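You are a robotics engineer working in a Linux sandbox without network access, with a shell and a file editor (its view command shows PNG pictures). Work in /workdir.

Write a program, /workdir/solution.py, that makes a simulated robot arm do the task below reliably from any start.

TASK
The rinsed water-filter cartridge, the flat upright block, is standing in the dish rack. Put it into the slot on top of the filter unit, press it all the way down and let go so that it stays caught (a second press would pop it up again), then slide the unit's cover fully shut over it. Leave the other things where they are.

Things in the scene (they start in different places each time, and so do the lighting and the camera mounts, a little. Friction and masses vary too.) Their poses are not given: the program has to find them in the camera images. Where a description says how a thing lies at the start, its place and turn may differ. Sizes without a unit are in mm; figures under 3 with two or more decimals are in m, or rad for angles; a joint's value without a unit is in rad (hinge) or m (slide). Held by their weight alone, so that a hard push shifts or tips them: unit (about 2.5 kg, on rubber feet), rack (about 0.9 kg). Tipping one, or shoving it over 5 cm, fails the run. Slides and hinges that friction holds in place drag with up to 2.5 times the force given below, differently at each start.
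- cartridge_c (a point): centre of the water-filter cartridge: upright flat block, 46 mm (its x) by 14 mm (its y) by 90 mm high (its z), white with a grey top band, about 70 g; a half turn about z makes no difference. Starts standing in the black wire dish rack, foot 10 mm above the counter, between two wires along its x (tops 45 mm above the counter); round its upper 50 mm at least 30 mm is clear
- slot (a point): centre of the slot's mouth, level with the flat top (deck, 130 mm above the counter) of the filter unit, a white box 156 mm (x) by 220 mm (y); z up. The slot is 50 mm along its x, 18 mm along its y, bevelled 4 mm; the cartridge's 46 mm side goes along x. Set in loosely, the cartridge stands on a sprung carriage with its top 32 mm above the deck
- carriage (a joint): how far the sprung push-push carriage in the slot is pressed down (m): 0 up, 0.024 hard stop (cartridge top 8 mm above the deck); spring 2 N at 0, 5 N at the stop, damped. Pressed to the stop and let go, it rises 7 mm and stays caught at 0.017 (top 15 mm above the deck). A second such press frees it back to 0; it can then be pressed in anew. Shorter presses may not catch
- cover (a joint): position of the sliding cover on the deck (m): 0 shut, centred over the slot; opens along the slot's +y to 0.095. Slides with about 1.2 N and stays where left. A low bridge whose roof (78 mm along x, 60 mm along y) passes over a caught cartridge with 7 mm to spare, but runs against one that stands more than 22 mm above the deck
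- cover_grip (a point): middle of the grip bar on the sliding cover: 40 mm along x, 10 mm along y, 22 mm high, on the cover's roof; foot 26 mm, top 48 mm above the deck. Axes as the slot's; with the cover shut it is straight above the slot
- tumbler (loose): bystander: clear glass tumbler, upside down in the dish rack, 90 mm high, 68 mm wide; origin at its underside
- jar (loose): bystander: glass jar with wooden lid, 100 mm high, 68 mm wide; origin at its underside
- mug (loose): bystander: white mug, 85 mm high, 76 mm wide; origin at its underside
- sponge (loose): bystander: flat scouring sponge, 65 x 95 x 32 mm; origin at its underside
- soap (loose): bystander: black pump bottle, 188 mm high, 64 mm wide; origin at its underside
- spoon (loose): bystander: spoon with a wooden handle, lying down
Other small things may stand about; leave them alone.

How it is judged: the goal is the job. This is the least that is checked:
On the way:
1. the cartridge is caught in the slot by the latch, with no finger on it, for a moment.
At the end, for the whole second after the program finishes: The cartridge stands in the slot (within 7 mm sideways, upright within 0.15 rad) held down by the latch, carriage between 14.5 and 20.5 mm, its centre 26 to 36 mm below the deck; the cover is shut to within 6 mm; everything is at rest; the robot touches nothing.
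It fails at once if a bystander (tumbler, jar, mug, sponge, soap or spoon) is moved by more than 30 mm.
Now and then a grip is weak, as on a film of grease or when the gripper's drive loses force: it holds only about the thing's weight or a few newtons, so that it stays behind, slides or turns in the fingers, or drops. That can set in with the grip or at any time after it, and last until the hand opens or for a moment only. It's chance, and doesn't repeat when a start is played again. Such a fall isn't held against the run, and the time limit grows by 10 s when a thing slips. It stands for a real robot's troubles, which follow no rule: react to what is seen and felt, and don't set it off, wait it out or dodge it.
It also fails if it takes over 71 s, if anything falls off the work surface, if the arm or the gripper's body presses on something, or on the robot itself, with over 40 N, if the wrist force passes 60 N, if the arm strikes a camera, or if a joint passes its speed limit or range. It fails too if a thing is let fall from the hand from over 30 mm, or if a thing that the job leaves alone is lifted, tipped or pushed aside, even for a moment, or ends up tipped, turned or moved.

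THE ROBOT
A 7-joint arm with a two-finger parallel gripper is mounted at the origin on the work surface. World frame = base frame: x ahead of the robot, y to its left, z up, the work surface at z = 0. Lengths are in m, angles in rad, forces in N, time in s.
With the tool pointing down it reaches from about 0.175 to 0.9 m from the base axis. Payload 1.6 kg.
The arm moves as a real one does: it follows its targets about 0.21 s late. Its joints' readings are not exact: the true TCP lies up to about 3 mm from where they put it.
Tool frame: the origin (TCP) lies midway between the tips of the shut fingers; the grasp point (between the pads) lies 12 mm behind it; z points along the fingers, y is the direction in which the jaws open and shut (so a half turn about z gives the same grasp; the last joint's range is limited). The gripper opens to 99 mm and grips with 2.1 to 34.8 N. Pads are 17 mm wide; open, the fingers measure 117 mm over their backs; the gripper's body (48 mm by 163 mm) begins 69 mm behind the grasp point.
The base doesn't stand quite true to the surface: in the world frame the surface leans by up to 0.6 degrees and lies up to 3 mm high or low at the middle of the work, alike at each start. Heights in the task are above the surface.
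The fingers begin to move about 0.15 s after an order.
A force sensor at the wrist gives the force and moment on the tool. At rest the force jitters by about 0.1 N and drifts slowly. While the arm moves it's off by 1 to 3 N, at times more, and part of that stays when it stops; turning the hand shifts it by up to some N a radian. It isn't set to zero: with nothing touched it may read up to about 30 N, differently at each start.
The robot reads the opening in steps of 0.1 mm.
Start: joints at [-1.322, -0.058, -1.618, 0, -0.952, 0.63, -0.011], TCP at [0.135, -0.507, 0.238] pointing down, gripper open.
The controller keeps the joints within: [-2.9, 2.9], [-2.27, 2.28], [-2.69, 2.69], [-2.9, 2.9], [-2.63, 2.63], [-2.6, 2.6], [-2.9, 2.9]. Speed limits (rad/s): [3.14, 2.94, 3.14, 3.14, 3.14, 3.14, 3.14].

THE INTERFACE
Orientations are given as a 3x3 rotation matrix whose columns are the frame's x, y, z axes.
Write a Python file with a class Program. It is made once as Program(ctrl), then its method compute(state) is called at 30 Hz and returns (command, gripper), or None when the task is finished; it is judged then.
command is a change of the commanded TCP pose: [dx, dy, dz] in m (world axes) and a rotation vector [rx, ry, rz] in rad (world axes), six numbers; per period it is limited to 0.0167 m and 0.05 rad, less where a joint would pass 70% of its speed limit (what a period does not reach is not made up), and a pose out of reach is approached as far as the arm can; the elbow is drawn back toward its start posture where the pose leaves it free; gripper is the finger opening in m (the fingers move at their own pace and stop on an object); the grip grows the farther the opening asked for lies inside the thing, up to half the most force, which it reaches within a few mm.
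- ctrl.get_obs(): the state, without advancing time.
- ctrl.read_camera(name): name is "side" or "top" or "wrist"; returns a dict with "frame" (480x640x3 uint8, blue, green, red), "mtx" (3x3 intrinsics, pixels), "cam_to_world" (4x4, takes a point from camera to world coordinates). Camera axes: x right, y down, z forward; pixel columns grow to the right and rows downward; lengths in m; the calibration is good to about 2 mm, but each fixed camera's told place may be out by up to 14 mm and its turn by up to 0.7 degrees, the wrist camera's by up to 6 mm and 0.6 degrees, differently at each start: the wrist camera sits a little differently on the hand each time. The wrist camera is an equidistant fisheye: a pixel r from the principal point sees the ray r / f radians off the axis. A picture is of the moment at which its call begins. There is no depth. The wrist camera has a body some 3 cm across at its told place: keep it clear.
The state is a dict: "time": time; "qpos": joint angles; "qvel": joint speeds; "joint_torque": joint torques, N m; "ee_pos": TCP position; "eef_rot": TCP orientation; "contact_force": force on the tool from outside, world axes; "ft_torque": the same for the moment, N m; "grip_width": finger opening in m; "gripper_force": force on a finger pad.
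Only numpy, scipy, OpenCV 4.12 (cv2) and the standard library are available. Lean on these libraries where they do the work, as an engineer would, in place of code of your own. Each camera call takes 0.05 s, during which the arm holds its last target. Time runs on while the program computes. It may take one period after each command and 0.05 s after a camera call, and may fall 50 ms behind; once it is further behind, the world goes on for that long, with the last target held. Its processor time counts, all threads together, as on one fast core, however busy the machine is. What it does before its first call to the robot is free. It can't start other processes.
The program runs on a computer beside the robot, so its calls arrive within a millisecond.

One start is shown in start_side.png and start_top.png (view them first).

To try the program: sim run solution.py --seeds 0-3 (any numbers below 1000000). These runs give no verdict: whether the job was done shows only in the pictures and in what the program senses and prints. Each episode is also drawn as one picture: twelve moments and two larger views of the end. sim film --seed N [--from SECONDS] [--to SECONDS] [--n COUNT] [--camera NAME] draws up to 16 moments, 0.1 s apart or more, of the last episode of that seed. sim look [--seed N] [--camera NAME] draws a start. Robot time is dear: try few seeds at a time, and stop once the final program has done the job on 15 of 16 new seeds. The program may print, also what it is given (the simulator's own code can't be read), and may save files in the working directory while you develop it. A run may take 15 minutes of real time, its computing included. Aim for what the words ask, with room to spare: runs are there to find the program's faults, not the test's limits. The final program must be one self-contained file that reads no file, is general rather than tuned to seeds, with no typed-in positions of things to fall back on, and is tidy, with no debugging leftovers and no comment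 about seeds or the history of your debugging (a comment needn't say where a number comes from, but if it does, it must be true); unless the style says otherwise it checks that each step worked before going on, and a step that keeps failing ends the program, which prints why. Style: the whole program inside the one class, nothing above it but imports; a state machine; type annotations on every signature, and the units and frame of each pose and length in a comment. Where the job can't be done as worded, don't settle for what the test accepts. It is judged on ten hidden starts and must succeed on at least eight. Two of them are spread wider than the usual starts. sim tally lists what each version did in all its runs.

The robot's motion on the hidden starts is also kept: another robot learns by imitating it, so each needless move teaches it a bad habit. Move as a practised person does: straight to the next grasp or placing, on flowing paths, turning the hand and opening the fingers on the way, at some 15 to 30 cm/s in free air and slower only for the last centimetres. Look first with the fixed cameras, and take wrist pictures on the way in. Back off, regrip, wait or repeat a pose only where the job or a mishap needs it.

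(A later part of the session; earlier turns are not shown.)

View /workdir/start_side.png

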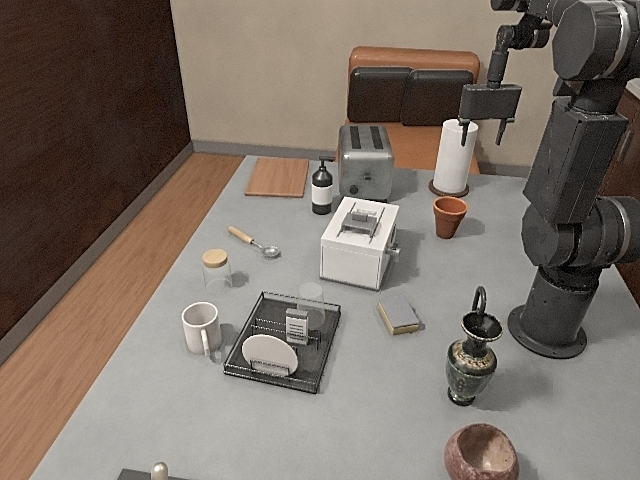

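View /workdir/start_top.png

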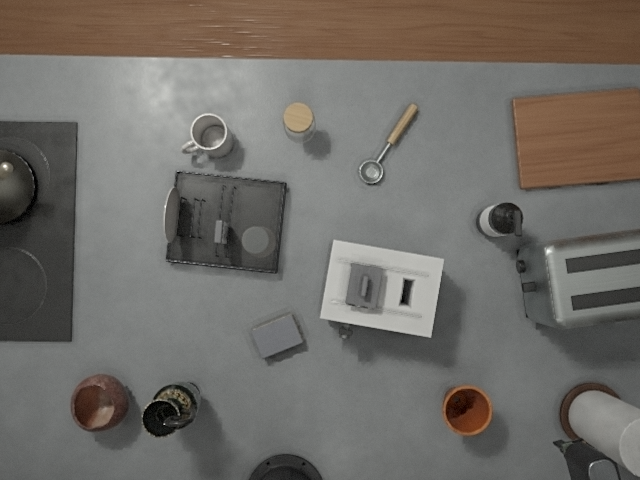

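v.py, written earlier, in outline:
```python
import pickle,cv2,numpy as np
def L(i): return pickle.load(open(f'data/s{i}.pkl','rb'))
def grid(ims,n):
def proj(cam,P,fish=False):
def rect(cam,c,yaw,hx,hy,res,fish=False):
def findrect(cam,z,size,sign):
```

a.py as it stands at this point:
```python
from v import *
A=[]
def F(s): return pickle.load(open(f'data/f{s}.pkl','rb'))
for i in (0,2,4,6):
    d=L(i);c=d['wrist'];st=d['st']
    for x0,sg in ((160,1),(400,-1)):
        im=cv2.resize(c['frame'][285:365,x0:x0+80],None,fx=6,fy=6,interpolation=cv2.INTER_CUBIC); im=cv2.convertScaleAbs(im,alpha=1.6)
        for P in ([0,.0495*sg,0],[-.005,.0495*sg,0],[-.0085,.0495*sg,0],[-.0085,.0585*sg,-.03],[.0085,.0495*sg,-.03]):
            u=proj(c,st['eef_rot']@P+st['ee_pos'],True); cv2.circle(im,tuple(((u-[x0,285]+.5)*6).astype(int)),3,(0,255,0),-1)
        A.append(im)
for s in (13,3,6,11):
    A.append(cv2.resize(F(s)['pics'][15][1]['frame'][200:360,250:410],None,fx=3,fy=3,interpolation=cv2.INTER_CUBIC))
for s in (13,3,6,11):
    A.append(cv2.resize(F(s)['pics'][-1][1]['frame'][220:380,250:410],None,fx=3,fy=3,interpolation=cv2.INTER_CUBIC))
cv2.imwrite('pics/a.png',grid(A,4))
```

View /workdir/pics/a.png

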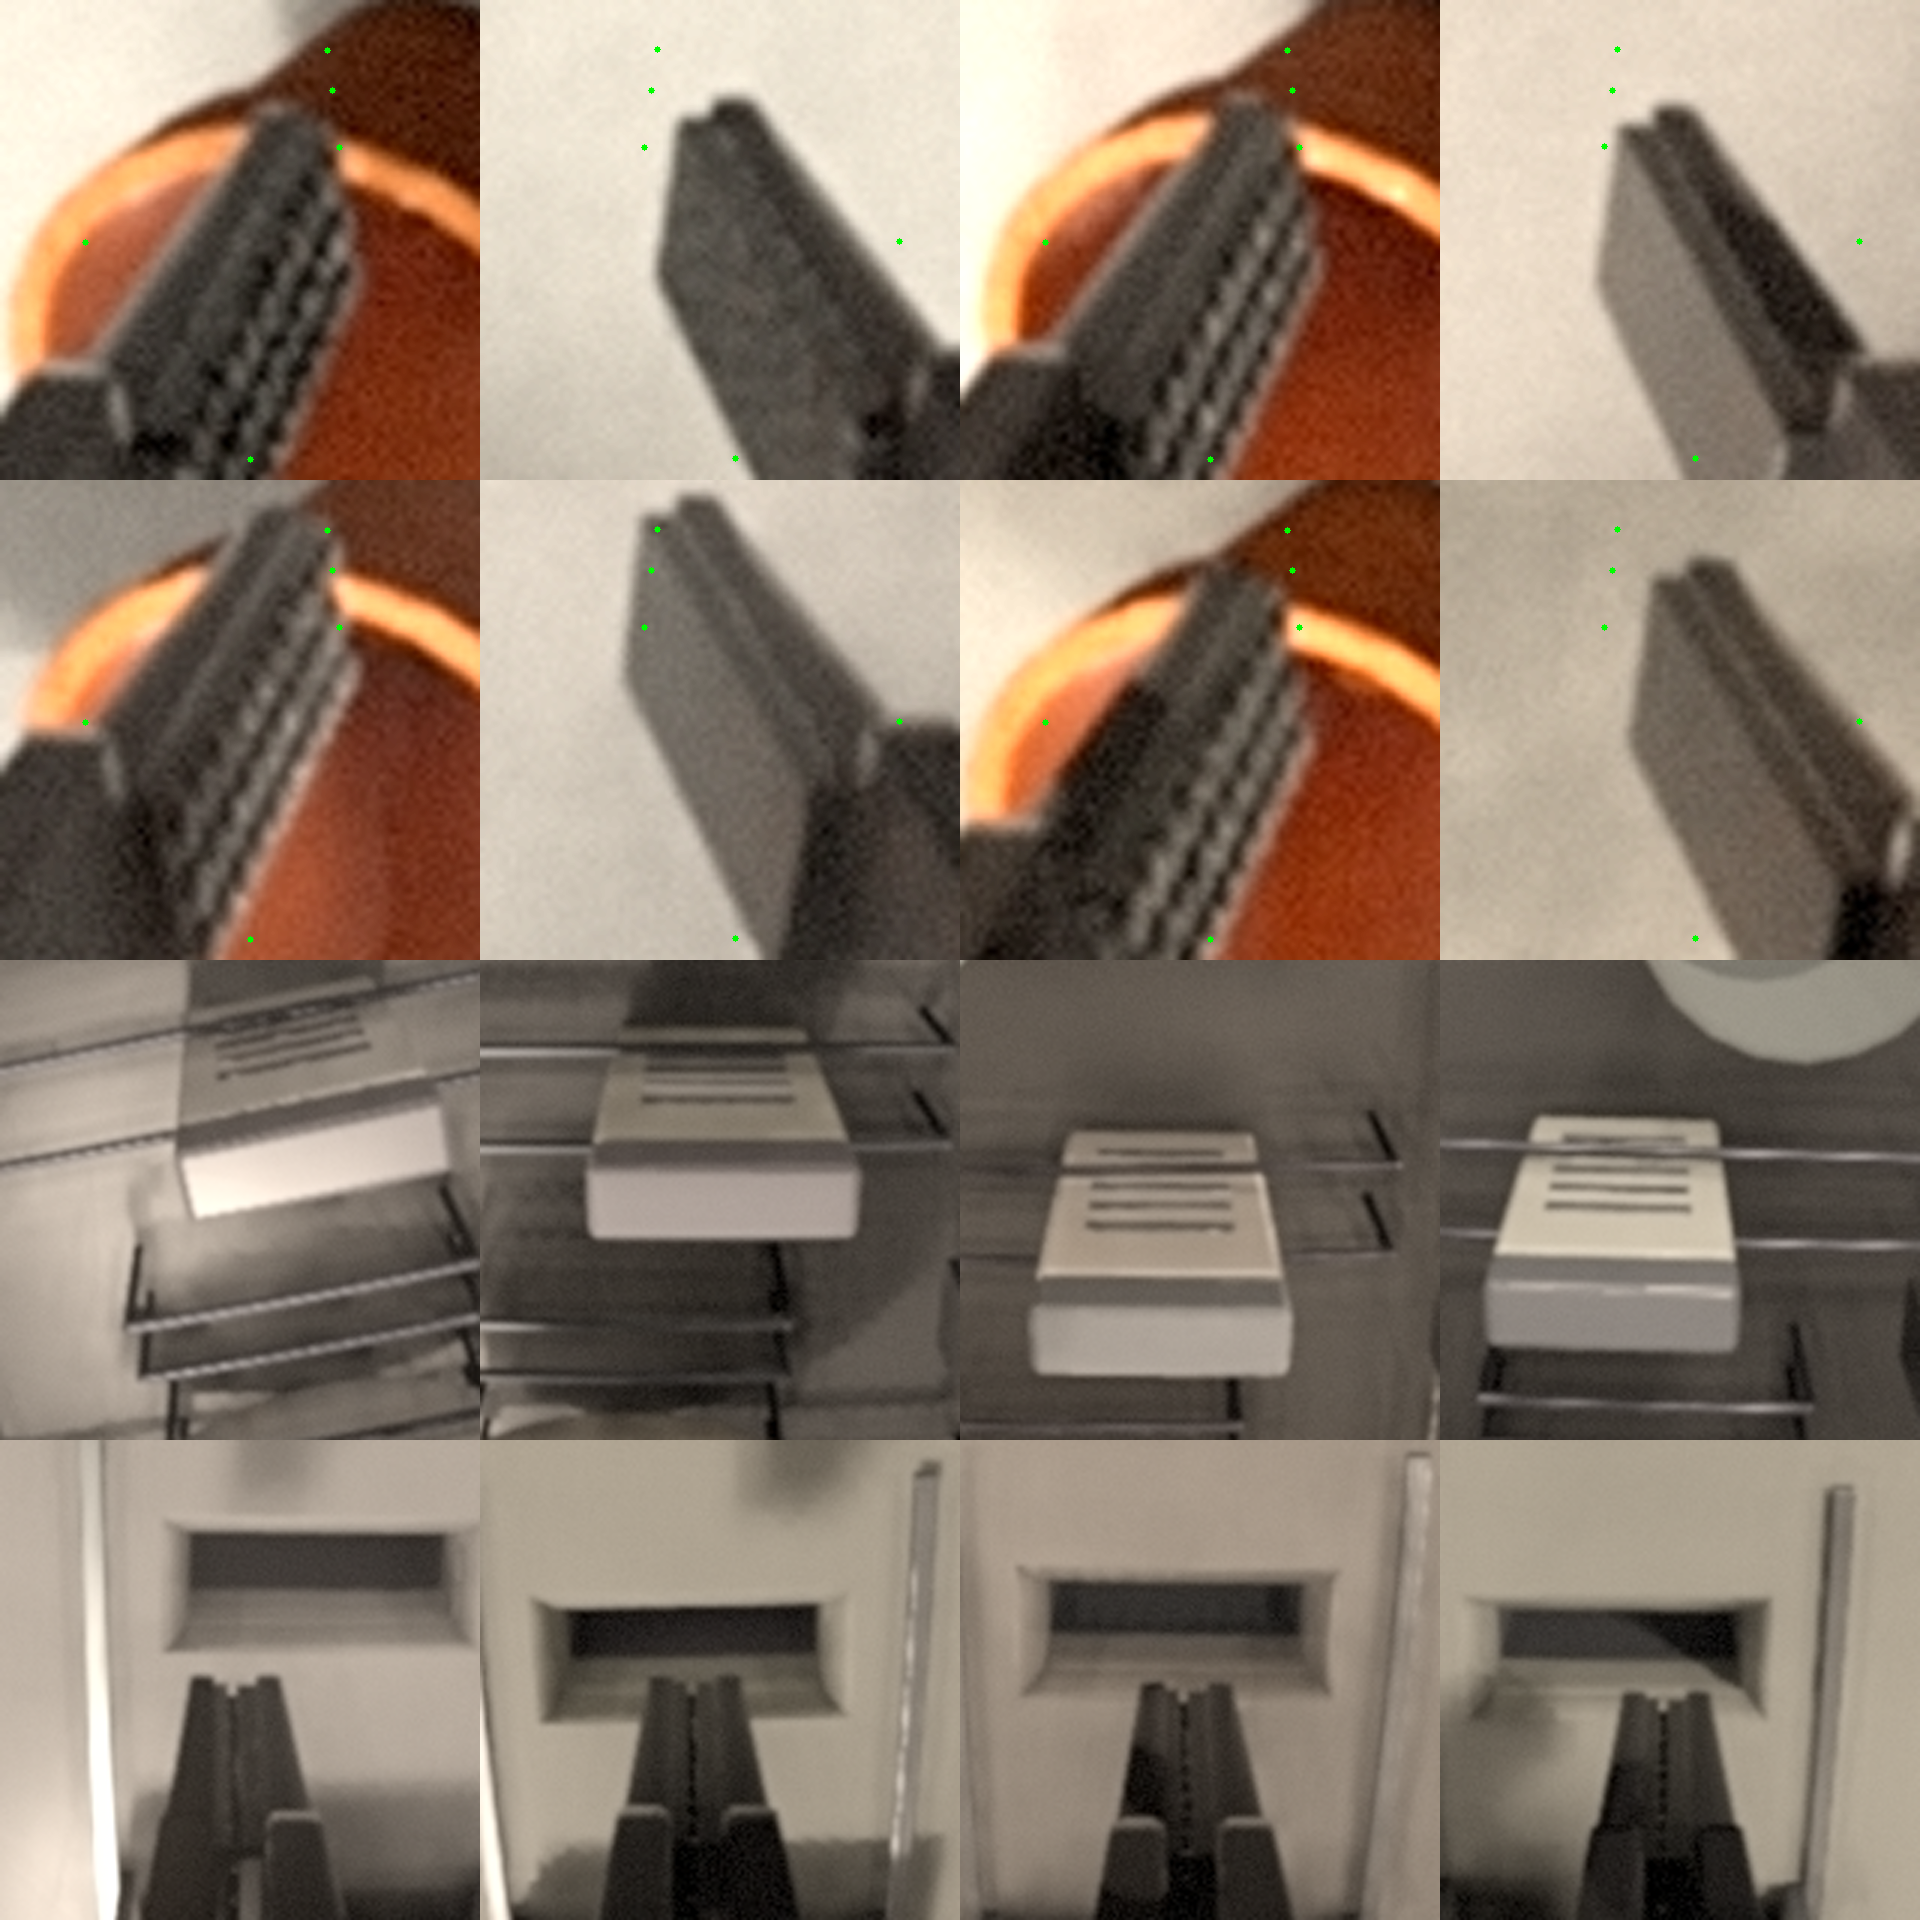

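```bash
cd /workdir; cat > core.py <<'E'
import cv2
import numpy as np
from scipy.spatial.transform import Rotation

class Core:
    CARTRIDGE = np.array([0.046, 0.014, 0.090])
    BAND = 0.012
    DECK = (0.156, 0.220)
    DECK_Y = 0.050
    MOUTH = (0.058, 0.026)
    FINGER = np.array([[8.5,0,-25],[7,0,0],[-7,0,0],[-8,2.5,0],[-8,5.5,0],[-8.5,9,-36],[-8.5,13,-36]])/1000

    @staticmethod
    def _pose(position, turn=(0,0,0)):
        position, turn = np.broadcast_arrays(np.asarray(position, float), np.asarray(turn, float))
        pose = np.zeros(position.shape[:-1] + (4, 4))
        pose[..., :3, :3] = Rotation.from_rotvec(turn.copy()).as_matrix()
        pose[..., :3, 3] = position
        pose[..., 3, 3] = 1.0
        return pose

    @staticmethod
    def _apply(pose, points):
        return points @ np.swapaxes(pose[..., :3, :3], -1, -2) + pose[..., None, :3, 3]

    @staticmethod
    def _grid(*axes):
        return np.stack(np.meshgrid(*axes, indexing="ij"), -1).reshape(-1, len(axes))

    def _project(self, view, pose, points):
        ray = self._apply(np.linalg.inv(view["pose"]) @ pose, points).astype(np.float32)
        if view["fisheye"]:
            radius = np.hypot(ray[..., 0], ray[..., 1]) + 1e-9
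            scale = np.arctan2(radius, ray[..., 2]) / radius
        else:
            scale = 1.0 / ray[..., 2]
        mtx = view["mtx"].astype(np.float32)
        return ray[..., :2] * scale[..., None] * mtx.diagonal()[:2] + mtx[:2, 2]

    @staticmethod
    def _sample(view, pixels):
        flat = pixels.reshape(len(pixels), -1, 2).astype(np.float32, copy=False)
        return cv2.remap(view["shade"], flat, None, cv2.INTER_LINEAR, borderValue=np.nan).reshape(pixels.shape[:-1])

    @staticmethod
    def _chain(points, leeway, pieces=1):
        points = np.asarray(points, float)
        return np.array([[*(a + (b - a) * i / pieces), *(a + (b - a) * (i + 1) / pieces), leeway]
                         for a, b in zip(points, points[1:]) for i in range(pieces)])

    @staticmethod
    def _loop(size, y=0.0, z=0.0):
        return np.array([[i * size[0] / 2, y + j * size[1] / 2, z] for i, j in ((1, 1), (-1, 1), (-1, -1), (1, -1), (1, 1))])

    def _unit_edges(self):
        return np.vstack([self._chain(self._loop(self.DECK, self.DECK_Y), 0.3, 4), self._chain(self._loop(self.MOUTH)[::-1], -1)])

    def _finger_outlines(self, opening):
        left = self.FINGER + [0, opening / 2, 0]
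        return left[::-1], left * [1, -1, 1]

    def _cartridge_edges(self, view, pose, length=0.09):
        eye = (np.linalg.inv(pose) @ view["pose"])[:3, 3]
        half = np.array([*self.CARTRIDGE[:2], length]) / 2
        middle = np.array([0, 0, self.CARTRIDGE[2] / 2 - half[2]])
        faces = [n for n in np.vstack([np.eye(3), -np.eye(3)])]
        seen = [n @ (eye - middle - n * half) > 0 for n in faces]
        edges = []
        for i, n in enumerate(faces):
            for j, m in enumerate(faces):
                if not seen[i] or i % 3 == j % 3:
                    continue
                centre, along = middle + (n + m) * half, np.cross(n, m) * half
                if not seen[j] or i < j:
                    edges.append([*(centre - along), *(centre + along), 1.0 if seen[j] else 0.7])
                if m[2] > 0:
                    centre = centre - m * self.BAND
                    edges.append([*(centre - along), *(centre + along), -1.0])
        return np.array(edges)

    @staticmethod
    def _normals(along):
        length = np.hypot(along[..., 0], along[..., 1]) + 1e-6
        return np.stack([along[..., 1], -along[..., 0]], -1) / length[..., None], length

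    def _score(self, view, edges, poses, reach=1.5):
        start = self._project(view, poses, edges[:, :3])
        along = self._project(view, poses, edges[:, 3:6]) - start
        normal, length = self._normals(along)
        total, count = np.zeros_like(length), np.zeros_like(length)
        for share in (0.1, 0.3, 0.5, 0.7, 0.9):
            pixel = start + share * along
            step = self._sample(view, pixel + reach * normal) - self._sample(view, pixel - reach * normal)
            seen = np.isfinite(step)
            total += np.where(seen, step / (np.abs(step) + 0.1), 0)
            count += seen
        weight = np.sqrt(length)
        return (np.maximum(total, total * edges[:, 6]) * weight).sum(-1) / (np.maximum(count, 1.5) * weight).sum(-1)

    def _fit(self, view, edges, pose, spread, reaches=(5,3,2)):
        shares = np.linspace(0.12, 0.88, 7)[:, None, None]
        along = edges[:, 3:6] - edges[:, :3]
        points = (edges[:, :3] + shares * along).reshape(-1, 3)
        ahead = points + 0.05 * np.tile(along, (len(shares), 1))
        leeway = np.tile(edges[:, 6], len(shares))[:, None]
        nudges = self._pose(1e-3 * np.eye(6)[:, :3], 1e-3 * np.eye(6)[:, 3:])
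        prior, moved = np.diag(1 / np.square(spread)), np.zeros(6)
        rows = np.arange(len(points))
        for reach in reaches:
            pixel = self._project(view, pose, points)
            normal, _ = self._normals(self._project(view, pose, ahead) - pixel)
            offsets = np.arange(-reach - 1, reach + 1.1, 0.25)
            profile = np.exp(self._sample(view, pixel[:, None] + offsets[:, None] * normal[:, None]))
            seen = np.isfinite(profile).all(1)
            slope = np.nan_to_num((profile[:, 8:] - profile[:, :-8]) / profile.mean(1, keepdims=True))
            slope = np.maximum(slope, slope * leeway)
            peak = slope.argmax(1)
            strength = np.clip(slope[rows, peak] / 0.08, 0, 1) ** 2 * (peak > 0) * (peak < slope.shape[1] - 1)
            miss = offsets[peak + 4]
            jacobian = ((self._project(view, pose @ nudges, points) - pixel) * normal).sum(-1).T / 1e-3
            change = np.zeros(6)
            for scale in (reach, reach / 2, reach / 3):
                weighted = jacobian.T * strength / (1 + ((miss - jacobian @ change) / scale) ** 2) ** 2
                change = np.linalg.solve(weighted @ jacobian + prior, weighted @ miss - prior @ moved)
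            moved += change
            pose = pose @ self._pose(change[:3], change[3:])
        return pose, float(strength @ (np.abs(miss - jacobian @ change) < 1.2) / max(seen.sum(), len(seen) / 3))

    def _view(self, shot, fisheye, mount=np.eye(4), median=5):
        grey = cv2.cvtColor(shot["frame"], cv2.COLOR_BGR2GRAY)
        grey = cv2.medianBlur(grey, median if fisheye else 3)
        shade = cv2.log(cv2.GaussianBlur(grey.astype(np.float32), (0, 0), 0.7) + 10)
        return dict(shade=shade, mtx=shot["mtx"], pose=shot["cam_to_world"] @ mount, fisheye=fisheye)
E
cat >> v.py <<'E'
def F(s): return pickle.load(open(f'data/f{s}.pkl','rb'))
def H(st):
    T=np.eye(4);T[:3,:3]=st['eef_rot'];T[:3,3]=st['ee_pos'];return T
def draw(P,frame,view,items,box,k):
    x,y,w,h=box; im=cv2.resize(cv2.copyMakeBorder(frame,200,200,200,200,0)[y+200:y+h+200,x+200:x+w+200],None,fx=k,fy=k,interpolation=cv2.INTER_CUBIC)
    for e,pose,col in items:
        a=(P._project(view,pose,e[:,:3])-[x,y]+.5)*k;b=(P._project(view,pose,e[:,3:6])-[x,y]+.5)*k
        for p,q in zip(a,b):
            cv2.line(im,tuple(p.astype(int)),tuple(q.astype(int)),col,1); n,_=P._normals(q-p); m=(p+q)/2
            cv2.line(im,tuple(m.astype(int)),tuple((m+5*n).astype(int)),col,1)
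    return im
E
cat > a.py <<'E'
from v import *
from core import *
P=Core(); D=[L(i) for i in range(16)]; V=[P._view(d['wrist'],True,median=3) for d in D]
def cal(i):
    d=D[i];v=dict(V[i]);T=np.linalg.inv(v['pose'])@H(d['st']);v['pose']=np.eye(4)
    e=np.vstack([P._chain(P._apply(T,o),-1) for o in P._finger_outlines(d['st']['grip_width'])])
    r=np.arange(-.008,.0081,.0005);ps=P._pose(P._grid(r,r,np.arange(-.006,.0061,.002)));s=P._score(v,e,ps)
    p,q=P._fit(v,e,ps[s.argmax()],[.004]*3+[.004]*3,(3,2,2));return v,e,p,q,s.max()
# tune the outline (pad face stays at the jaw plane, tip symmetric)
base=P.FINGER.copy()
def setf(x):
    f=base.copy();f[0,0]+=x[0];f[1,0]+=x[1];f[2,0]-=x[1];f[3:5,0]+=x[2];f[3,1]+=x[3];f[4,1]+=x[4];f[5,1]+=x[5];f[5:,2]+=x[6];f[:,1]+=x[7];P.FINGER=f
x=np.zeros(8)
for it in range(5):
    R=[cal(i) for i in range(16)]
    def tot():
        t=0
        for i,(v,e,p,q,_) in enumerate(R):
            T=np.linalg.inv(V[i]['pose'])@H(D[i]['st']);e=np.vstack([P._chain(P._apply(T,o),-1) for o in P._finger_outlines(D[i]['st']['grip_width'])])
            vv=dict(v,shade=E[i]);t+=P._score(vv,e,p[None],.8)[0]
        return t
    E=[np.exp(v['shade'])/2000 for v in V]
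    for k in range(7):
        c=[]
        for dx in np.arange(-.001,.00101,.0002):
            y=x.copy();y[k]+=dx;setf(y);c.append((tot(),dx))
        x[k]+=max(c)[1];setf(x)
print(P.FINGER*1e3)
R=[cal(i) for i in range(16)];M=np.array([np.r_[p[:3,3]*1e3,np.degrees(Rotation.from_matrix(p[:3,:3]).as_rotvec()),q,s] for v,e,p,q,s in R]);print(M.round(2),M.mean(0),M.std(0))
cv2.imwrite('pics/a.png',grid([draw(P,D[i]['wrist']['frame'],R[i][0],[(R[i][1],R[i][2],(0,255,0))],(150,280,340,90),4) for i in (0,1,4)],1))
E
python3 a.py
```

View /workdir/pics/a.png

```text
[[  7.5   0.  -25. ]
 [  6.8   0.    0. ]
 [ -6.8   0.    0. ]
 [ -8.6   3.9   0. ]
 [ -8.6   5.7   0. ]
 [ -8.5   7.8 -35.8]
 [ -8.5  13.  -35.8]]
[[ 1.86  4.24 -1.05  0.01 -0.08 -0.18  0.81  0.74]
 [-4.36  3.14 -2.27  0.04 -0.13 -0.33  0.92  0.84]
 [ 0.76  5.28  1.08  0.13 -0.01  0.08  0.85  0.72]
 [-0.43  0.49 -4.2  -0.13 -0.06 -0.16  0.95  0.86]
 [-0.16 -1.69  3.84 -0.04 -0.05 -0.31  0.89  0.76]
 [ 1.29 -4.32  0.84 -0.09  0.04  0.21  0.87  0.76]
 [ 1.5   2.42 -4.92  0.07 -0.06 -0.21  0.81  0.73]
 [-1.48  1.27 -1.46 -0.02 -0.08 -0.23  0.87  0.73]
 [-2.1   2.46 -0.96 -0.02  0.08  0.38  0.82  0.71]
 [ 2.35  1.53 -2.44  0.13 -0.07 -0.18  0.85  0.69]
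 [-3.71  3.06  3.82 -0.05 -0.06 -0.08  0.77  0.79]
 [ 1.44  4.39  1.54 -0.01  0.05  0.34  0.79  0.75]
 [-0.63 -0.33 -4.56 -0.07 -0.04 -0.02  0.75  0.66]
 [ 2.26  1.65 -4.33  0.08  0.09  0.22  0.66  0.66]
 [ 1.36  3.43 -0.54 -0.   -0.08 -0.21  0.81  0.66]
 [-5.58  0.4  -4.25 -0.13 -0.02  0.01  0.74  0.68]] [-0.3514  1.7152 -1.2412 -0.0063 -0.0308 -0.0408  0.8228  0.7333] [2.3935 2.3678 2.7831 0.0776 0.0642 0.2191 0.0699 0.0573]
```

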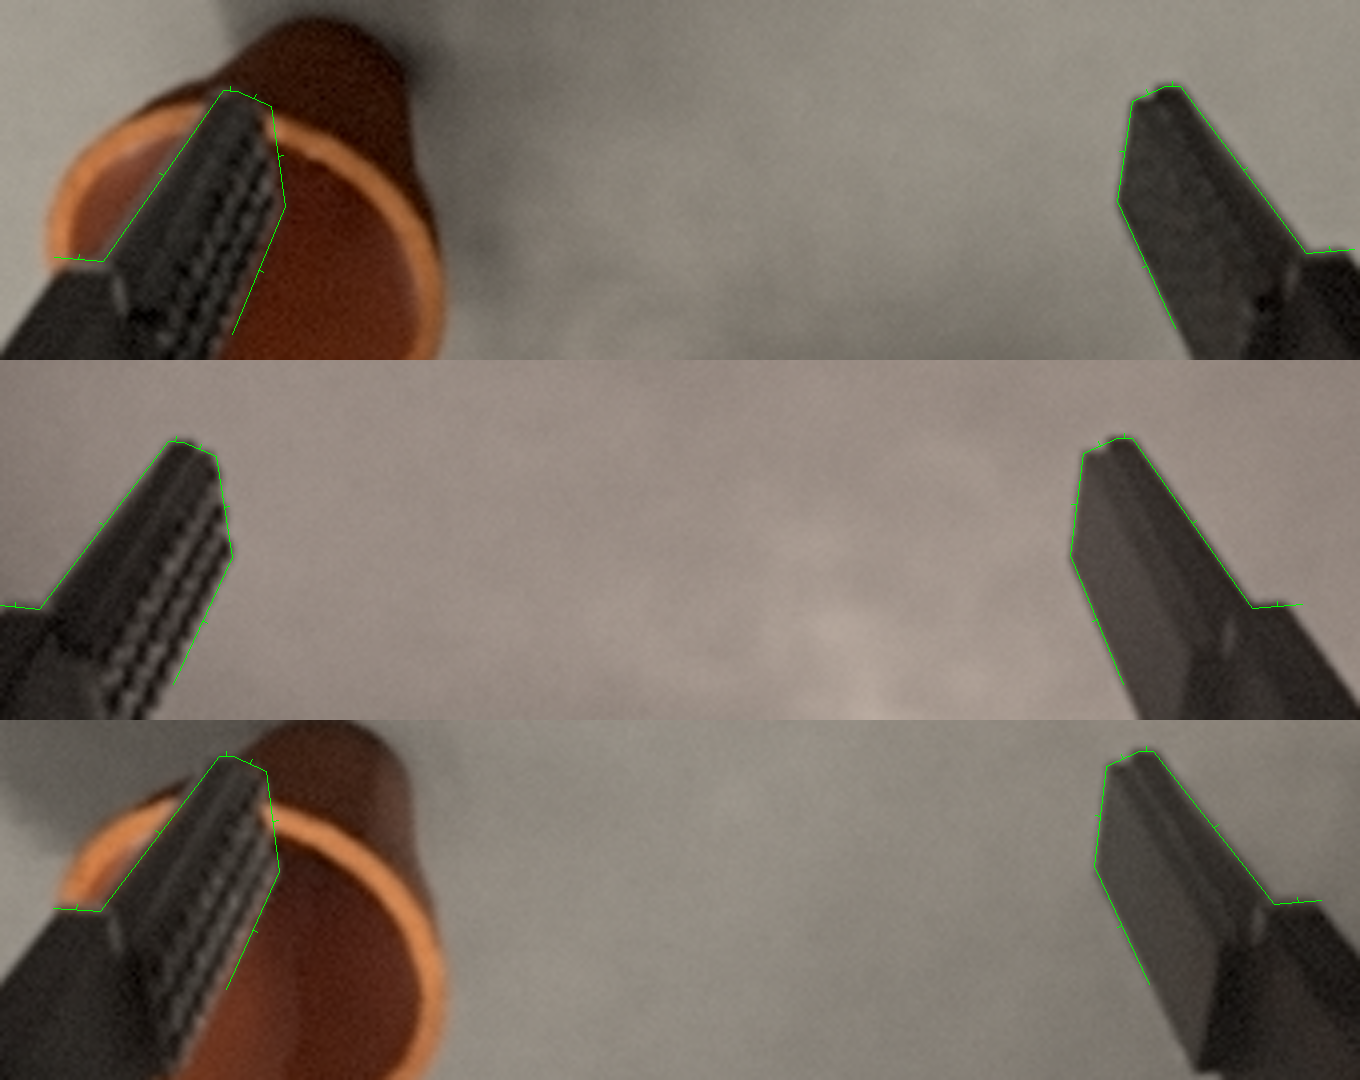

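```bash
cd /workdir; sed -i 's/FINGER = .*/FINGER = np.array([[7.5,0,-27.2],[6.8,0,-2.2],[-6.8,0,-2.2],[-7.5,4.7,0],[-7.5,6.5,0],[-8.5,7.8,-38],[-8.5,13,-38]])\/1000/' core.py
cat >> v.py <<'E'
def calib(P,shot,st):
    v=P._view(shot,True,median=3);T=np.linalg.inv(v['pose'])@H(st);v['pose']=np.eye(4)
    e=np.vstack([P._chain(P._apply(T,o),-1) for o in P._finger_outlines(st['grip_width'])])
    r=np.arange(-.008,.0081,.0005);ps=P._pose(P._grid(r,r,np.arange(-.006,.0061,.002)));s=P._score(v,e,ps)
    return np.linalg.inv(P._fit(v,e,ps[s.argmax()],[.004]*6,(3,2,2))[0])
E
cat > a.py <<'E'
from v import *
from core import *
import time
cv2.setNumThreads(1)
P=Core();A=[];B=[];C=[]
def s6(p): return np.r_[p[:3,3]*1e3,np.degrees(Rotation.from_matrix(p[:3,:3]).as_rotvec())].round(1)
def search(v,k,rx,ry,step,yaws,reach=1.5):
    sh=P._grid(np.arange(-rx,rx+1e-6,step),np.arange(-ry,ry+1e-6,step),[0]);ps=(k@P._pose(sh)[:,None]@P._pose([0,0,0],P._grid([0],[0],yaws))).reshape(-1,4,4)
    s=P._score(v,P._cartridge_edges(v,k),ps,reach);return ps[s.argmax()],s.max()
K={};U={}
for i in range(16):
    Y=np.radians(np.arange(-90,90,3));d=L(i);c=d['top']
    rs=[]
    for n in ('top','side'):
        ce=dict(d[n],frame=cv2.erode(d[n]['frame'],np.ones((3,3),np.uint8)))
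        rs.append(findrect(ce,(.5,0,.02),(.3,.3),(.204,.246),Y,-1,.004))
    r=rs[0]
    v=P._view(c,False);t=time.time();k,s=search(v,P._pose([r[1],r[2],.055],[0,0,r[3]]),.06,.016,.002,np.radians([-4,0,4]),1.);K[i]=k
    u=findrect(c,(.5,0,.13),(.3,.3),(.156,.22),Y,1,.004,cap=.15)
    U[i],q=P._fit(v,P._unit_edges(),P._pose([u[1],u[2],.13],[0,0,u[3]])@P._pose([0,-.05,0]),[.01,.01,1e-4,1e-4,1e-4,.1],(3,2))
    print(i,*rs,s,q,time.time()-t)
    x,y=P._project(v,k,np.zeros((1,3)))[0].astype(int)
    A.append(draw(P,c['frame'],v,[(P._cartridge_edges(v,k),k,(0,255,0))],(x-30,y-30,60,60),4))
for sd in (13,3,6,11):
    d=L(sd);m=calib(P,d['wrist'],d['st']);f=F(sd);k=K[sd];print(sd,s6(k))
    for j in range(9,16):
        st,sh=f['pics'][j];t=time.time();v=P._view(sh,True,m)
        k,s=search(v,K[sd],.024,.024,.002,np.radians([-6,0,6]),2.)
        k,q=P._fit(v,P._cartridge_edges(v,k),k,[.005,.005,.002,.01,.005,.1],(4,2,2));print('  ',st['ee_pos'],s6(k),round(s,2),round(q,2),round(time.time()-t,3))
        x,y=P._project(v,k,np.zeros((1,3)))[0].astype(int)
        if j in(10,15):B.append(draw(P,sh['frame'],v,[(P._cartridge_edges(v,k),k,(0,255,0))],(x-60,y-50,120,120),4))
    u=U[sd];print(s6(u))
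    for j in range(21,27):
        st,sh=f['pics'][j];t=time.time();v=P._view(sh,True,m);v['shade'][365:]=np.nan
        r=np.arange(-.026,.027,.002);ps=U[sd]@P._pose(P._grid(r,r,[0]));s=P._score(v,P._unit_edges(),ps,3.)
        u,q=P._fit(v,P._unit_edges(),ps[s.argmax()],[.01,.01,.005,.005,.005,.05]);print('  ',st['ee_pos'],s6(u),round(s.max(),2),round(q,2),round(time.time()-t,3))
        if j==24:C.append(draw(P,sh['frame'],v,[(P._unit_edges(),u,(0,255,0))],(170,80,320,320),1.5))
cv2.imwrite('pics/a.png',np.vstack([grid(A,8),grid(B,4),grid(C,4)]))
E
python3 a.py
```

View /workdir/pics/a.png

```text
0 [0.7436 0.4557 0.2688 0.1047] [0.7118 0.4379 0.2899 0.1571] 0.584673267771536 0.8211736321807164 0.08806538581848145
1 [ 0.932   0.4171 -0.1125  0.5236] [ 0.4976  0.4246 -0.1174  0.5236] 0.44407425999792594 0.7571428571428571 0.08010339736938477
2 [ 0.8922  0.4228  0.0828 -0.2618] [ 0.7021  0.4311  0.1137 -0.2618] 0.6524166827505516 0.7 0.07758021354675293
3 [ 0.9832  0.4642 -0.2264 -0.2618] [ 0.3785  0.4853 -0.2265 -0.3142] 0.7279677761666814 0.8785714285714286 0.08234214782714844
4 [ 0.7292  0.6219  0.0927 -0.2094] [ 0.8241  0.6319  0.1168 -0.1571] 0.5399825750792668 0.8071428571428572 0.08864617347717285
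5 [ 0.9207  0.5641 -0.244   0.2094] [ 0.8922  0.5639 -0.2236  0.2094] 0.7902926360984612 0.8642857142857143 0.08596181869506836
6 [0.8746 0.467  0.2466 0.0524] [0.9267 0.472  0.276  0.    ] 0.6262998573703453 0.85 0.07935738563537598
7 [ 0.9762  0.5093 -0.0946 -0.1571] [ 0.402   0.5002  0.2775 -1.309 ] 0.5523776452386311 0.8642857142857143 0.0762946605682373
8 [0.8113 0.5059 0.1736 0.1047] [0.8979 0.4948 0.176  0.0524] 0.5308192183064858 0.8857142857142857 0.07521176338195801
9 [ 0.9858  0.5893 -0.2288 -0.1571] [ 0.7171  0.5777 -0.1743 -0.1571] 0.6299718284826183 0.9142857142857143 0.07651114463806152
10 [ 0.8076  0.6058  0.0912 -0.6283] [ 0.5027  0.6061  0.1256 -0.6283] 0.6747161606432566 0.8354202933917557 0.08043932914733887
11 [ 0.665   0.5182  0.0919 -0.8901] [ 0.682   0.5471  0.0985 -0.9425] 0.5331177603804945 0.8785714285714286 0.08141756057739258
12 [ 0.943   0.5249 -0.1985  0.1047] [ 0.7691  0.5357 -0.2252  0.1571] 0.5703392499969708 0.77007800124171 0.07458114624023438
13 [0.7089 0.5624 0.2155 0.2618] [0.8844 0.5392 0.2093 0.2618] 0.4338540525143544 0.7423789485508923 0.08376264572143555
14 [ 0.9833  0.5088 -0.211   0.4712] [ 0.5726  0.5163 -0.2123  0.5236] 0.4153239066734379 0.9045223524741978 0.08861589431762695
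15 [0.74  0.612 0.212 0.   ] [0.8747 0.608  0.208  0.    ] 0.49787779026603196 0.8857142857142857 0.07743000984191895
13 [558.5 214.4  55.    0.    0.   19. ]
   [0.5383 0.1848 0.2407] [541.7 197.8  55.2  -0.5  -0.1  14.9] 0.42 0.45 0.012
   [0.5533 0.21   0.2398] [540.9 198.   54.8   0.   -0.   14.7] 0.42 0.5 0.01
   [0.5545 0.2115 0.2293] [540.9 198.1  54.9  -0.   -0.   14.9] 0.42 0.36 0.008
   [0.5542 0.2116 0.2011] [538.7 197.2  55.4  -0.7  -0.1  15.5] 0.43 0.46 0.008
   [0.5541 0.2117 0.1678] [538.8 197.6  55.3  -0.6  -0.1  15.3] 0.42 0.4 0.008
   [0.554  0.2116 0.1394] [526.4 229.3  54.1   0.4   0.   15. ] 0.4 0.41 0.008
   [0.5543 0.2117 0.1254] [541.5 198.6  54.5  -0.    0.   15.1] 0.39 0.43 0.007
[ 640.9 -266.2  130.     0.    -0.    15. ]
   [ 0.6233 -0.1696  0.2604] [ 624.8 -275.2  133.     0.1   -0.    14.5] 0.71 0.83 0.006
   [ 0.6366 -0.2432  0.2598] [ 625.2 -275.   132.3   -0.     0.    14.5] 0.65 0.73 0.006
   [ 0.641  -0.2617  0.2569] [ 625.2 -274.8  131.5   -0.1   -0.    14.6] 0.69 0.78 0.007
   [ 0.6409 -0.2625  0.2229] [ 625.3 -274.6  131.9   -0.1   -0.    14.6] 0.64 0.8 0.006
   [ 0.6408 -0.2627  0.1831] [ 625.7 -274.3  132.5   -0.    -0.    14.5] 0.58 0.67 0.007
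   [ 0.6409 -0.2627  0.1702] [ 625.7 -274.2  132.6   -0.1   -0.    14.6] 0.57 0.71 0.006
3 [ 441.  -220.2   55.     0.     0.   -15. ]
   [ 0.4342 -0.2172  0.24  ] [ 440.3 -209.5   55.    -0.5    0.   -15.2] 0.76 0.93 0.007
   [ 0.4451 -0.2069  0.2397] [ 440.1 -209.6   54.6   -0.6    0.1  -15.5] 0.74 0.88 0.007
   [ 0.4462 -0.2065  0.2287] [ 440.2 -209.1   54.5   -0.1   -0.   -15.9] 0.72 0.82 0.007
   [ 0.4459 -0.2063  0.2011] [ 440.1 -209.    54.3   -0.4    0.   -15.8] 0.75 0.88 0.007
   [ 0.4459 -0.2062  0.1679] [ 440.1 -209.1   54.4   -0.3    0.   -15.3] 0.76 0.93 0.007
   [ 0.4457 -0.2061  0.1395] [ 440.  -209.1   54.9    0.2   -0.1  -15.2] 0.76 0.8 0.008
   [ 0.446  -0.2062  0.1254] [ 439.9 -209.1   55.     0.3   -0.1  -15.3] 0.74 0.8 0.007
[524.9  79.8 130.    0.   -0.  -13.8]
   [0.5059 0.0235 0.2599] [523.4  85.9 133.3  -0.1  -0.  -14. ] 0.63 0.76 0.006
   [0.518  0.0671 0.26  ] [523.4  85.8 133.7  -0.1  -0.  -14. ] 0.67 0.74 0.007
   [0.5218 0.0785 0.2567] [523.3  85.9 133.6  -0.1   0.  -14. ] 0.7 0.8 0.007
   [0.5215 0.079  0.2228] [523.3  85.9 133.6  -0.1  -0.  -14. ] 0.66 0.82 0.008
   [0.5213 0.0791 0.1831] [523.3  86.  133.9  -0.   -0.  -14. ] 0.56 0.71 0.007
   [0.5213 0.0791 0.1701] [523.3  86.1 133.6  -0.1  -0.1 -14. ] 0.55 0.75 0.006
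6 [442.7 253.3  55.    0.    0.   -1. ]
   [0.4323 0.2089 0.2406] [448.8 258.8  54.7   0.3   0.   -0.8] 0.82 1.0 0.017
   [0.4434 0.2351 0.2398] [448.5 258.4  54.8  -0.1  -0.1  -1.1] 0.78 1.0 0.011
   [0.4445 0.2368 0.2291] [448.5 258.1  55.3   0.2  -0.   -1. ] 0.79 0.98 0.01
   [0.4442 0.2368 0.2011] [448.5 258.8  54.3   0.2  -0.1  -0.7] 0.81 1.0 0.009
   [0.4441 0.2369 0.1679] [448.5 258.6  55.4   0.5  -0.1  -0.8] 0.81 1.0 0.009
   [0.4439 0.2368 0.1395] [448.3 258.9  55.    0.3  -0.1  -0.5] 0.81 0.93 0.008
   [0.4442 0.2369 0.1254] [448.4 258.4  56.    0.5  -0.1  -0.6] 0.8 0.98 0.008
[ 449.9 -204.4  130.    -0.     0.    -6.4]
   [ 0.4489 -0.1161  0.2602] [ 451.4 -200.6  133.2    0.2   -0.1   -7.3] 0.67 0.76 0.007
   [ 0.4496 -0.1839  0.26  ] [ 451.8 -201.2  132.6    0.1   -0.    -7.3] 0.61 0.68 0.008
   [ 0.4512 -0.2014  0.2567] [ 451.9 -200.4  132.7    0.    -0.    -7.4] 0.69 0.78 0.007
   [ 0.4508 -0.202   0.2228] [ 451.9 -200.5  132.6    0.1   -0.    -7.2] 0.63 0.71 0.007
   [ 0.4507 -0.2021  0.1831] [ 451.9 -200.6  132.7    0.1   -0.    -7.3] 0.6 0.71 0.008
   [ 0.4507 -0.2021  0.1701] [ 451.9 -200.6  132.5    0.1   -0.    -7.3] 0.53 0.75 0.008
11 [525.4  92.6  55.    0.    0.  -55. ]
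   [0.5098 0.0669 0.2401] [543.9  93.   54.4   0.2  -0.1 -51.9] 0.51 0.99 0.009
   [0.5243 0.0876 0.2397] [542.8  92.   54.7   0.1  -0.  -52.6] 0.76 0.92 0.008
   [0.5257 0.0888 0.229 ] [542.9  91.6  54.2   0.1  -0.1 -52.5] 0.76 0.98 0.007
   [0.5254 0.089  0.2011] [543.3  91.6  53.7   0.4  -0.2 -52.3] 0.78 0.98 0.007
   [0.5253 0.089  0.1678] [543.4  91.6  54.    0.5  -0.2 -52.3] 0.79 0.96 0.008
   [0.5251 0.089  0.1395] [543.7  91.7  54.2   0.5  -0.2 -52. ] 0.8 0.96 0.009
   [0.5254 0.089  0.1254] [543.8  91.7  55.1   0.4  -0.2 -52.2] 0.79 0.98 0.008
[ 423.4 -323.6  130.    -0.     0.   -14.7]
   [ 0.4442 -0.2444  0.2601] [ 434.3 -325.8  134.2    0.3    0.   -14.8] 0.68 0.65 0.009
   [ 0.4282 -0.3084  0.2597] [ 433.7 -326.6  133.6    0.1    0.   -15. ] 0.65 0.66 0.008
   [ 0.4255 -0.3255  0.2567] [ 434.7 -322.9  133.1   -0.     0.   -14.9] 0.69 0.73 0.008
   [ 0.4253 -0.3259  0.2228] [ 434.9 -322.8  132.     0.     0.   -14.9] 0.66 0.71 0.009
   [ 0.4252 -0.3259  0.1831] [ 435.1 -323.   132.2   -0.     0.1  -14.9] 0.6 0.74 0.008
   [ 0.4252 -0.3259  0.1701] [ 435.3 -323.   133.     0.     0.   -15. ] 0.53 0.7 0.007
```

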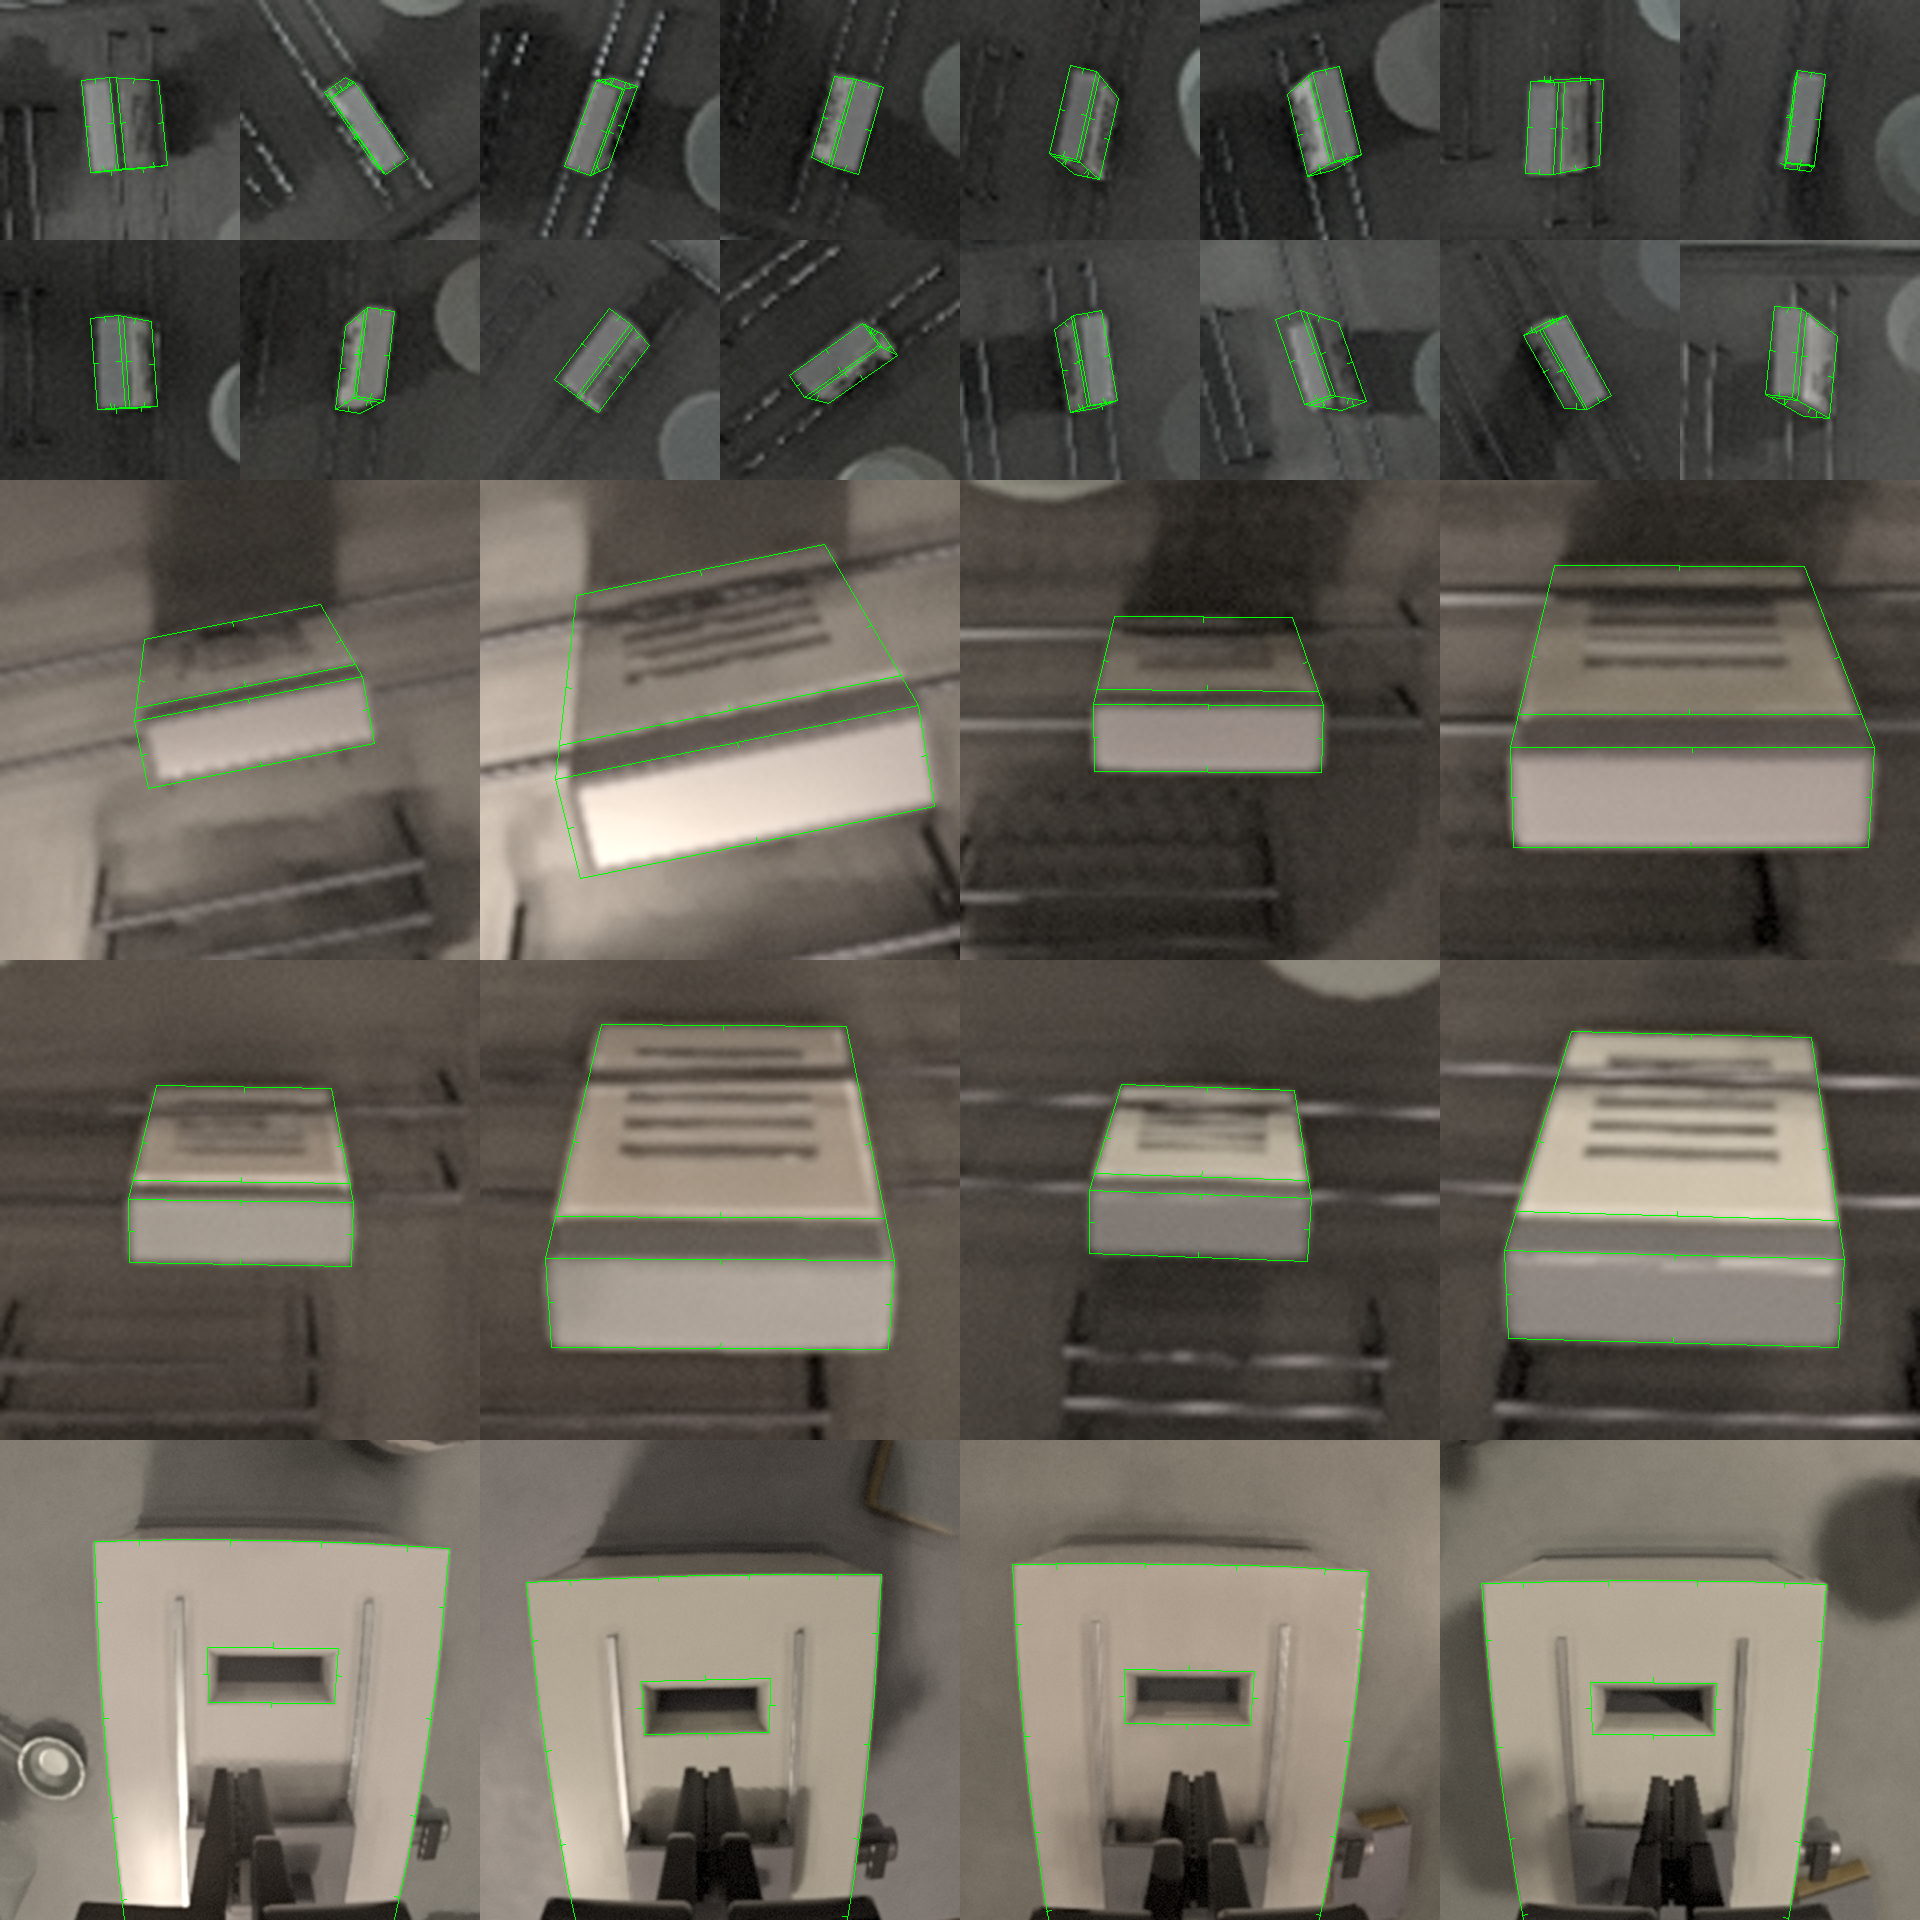

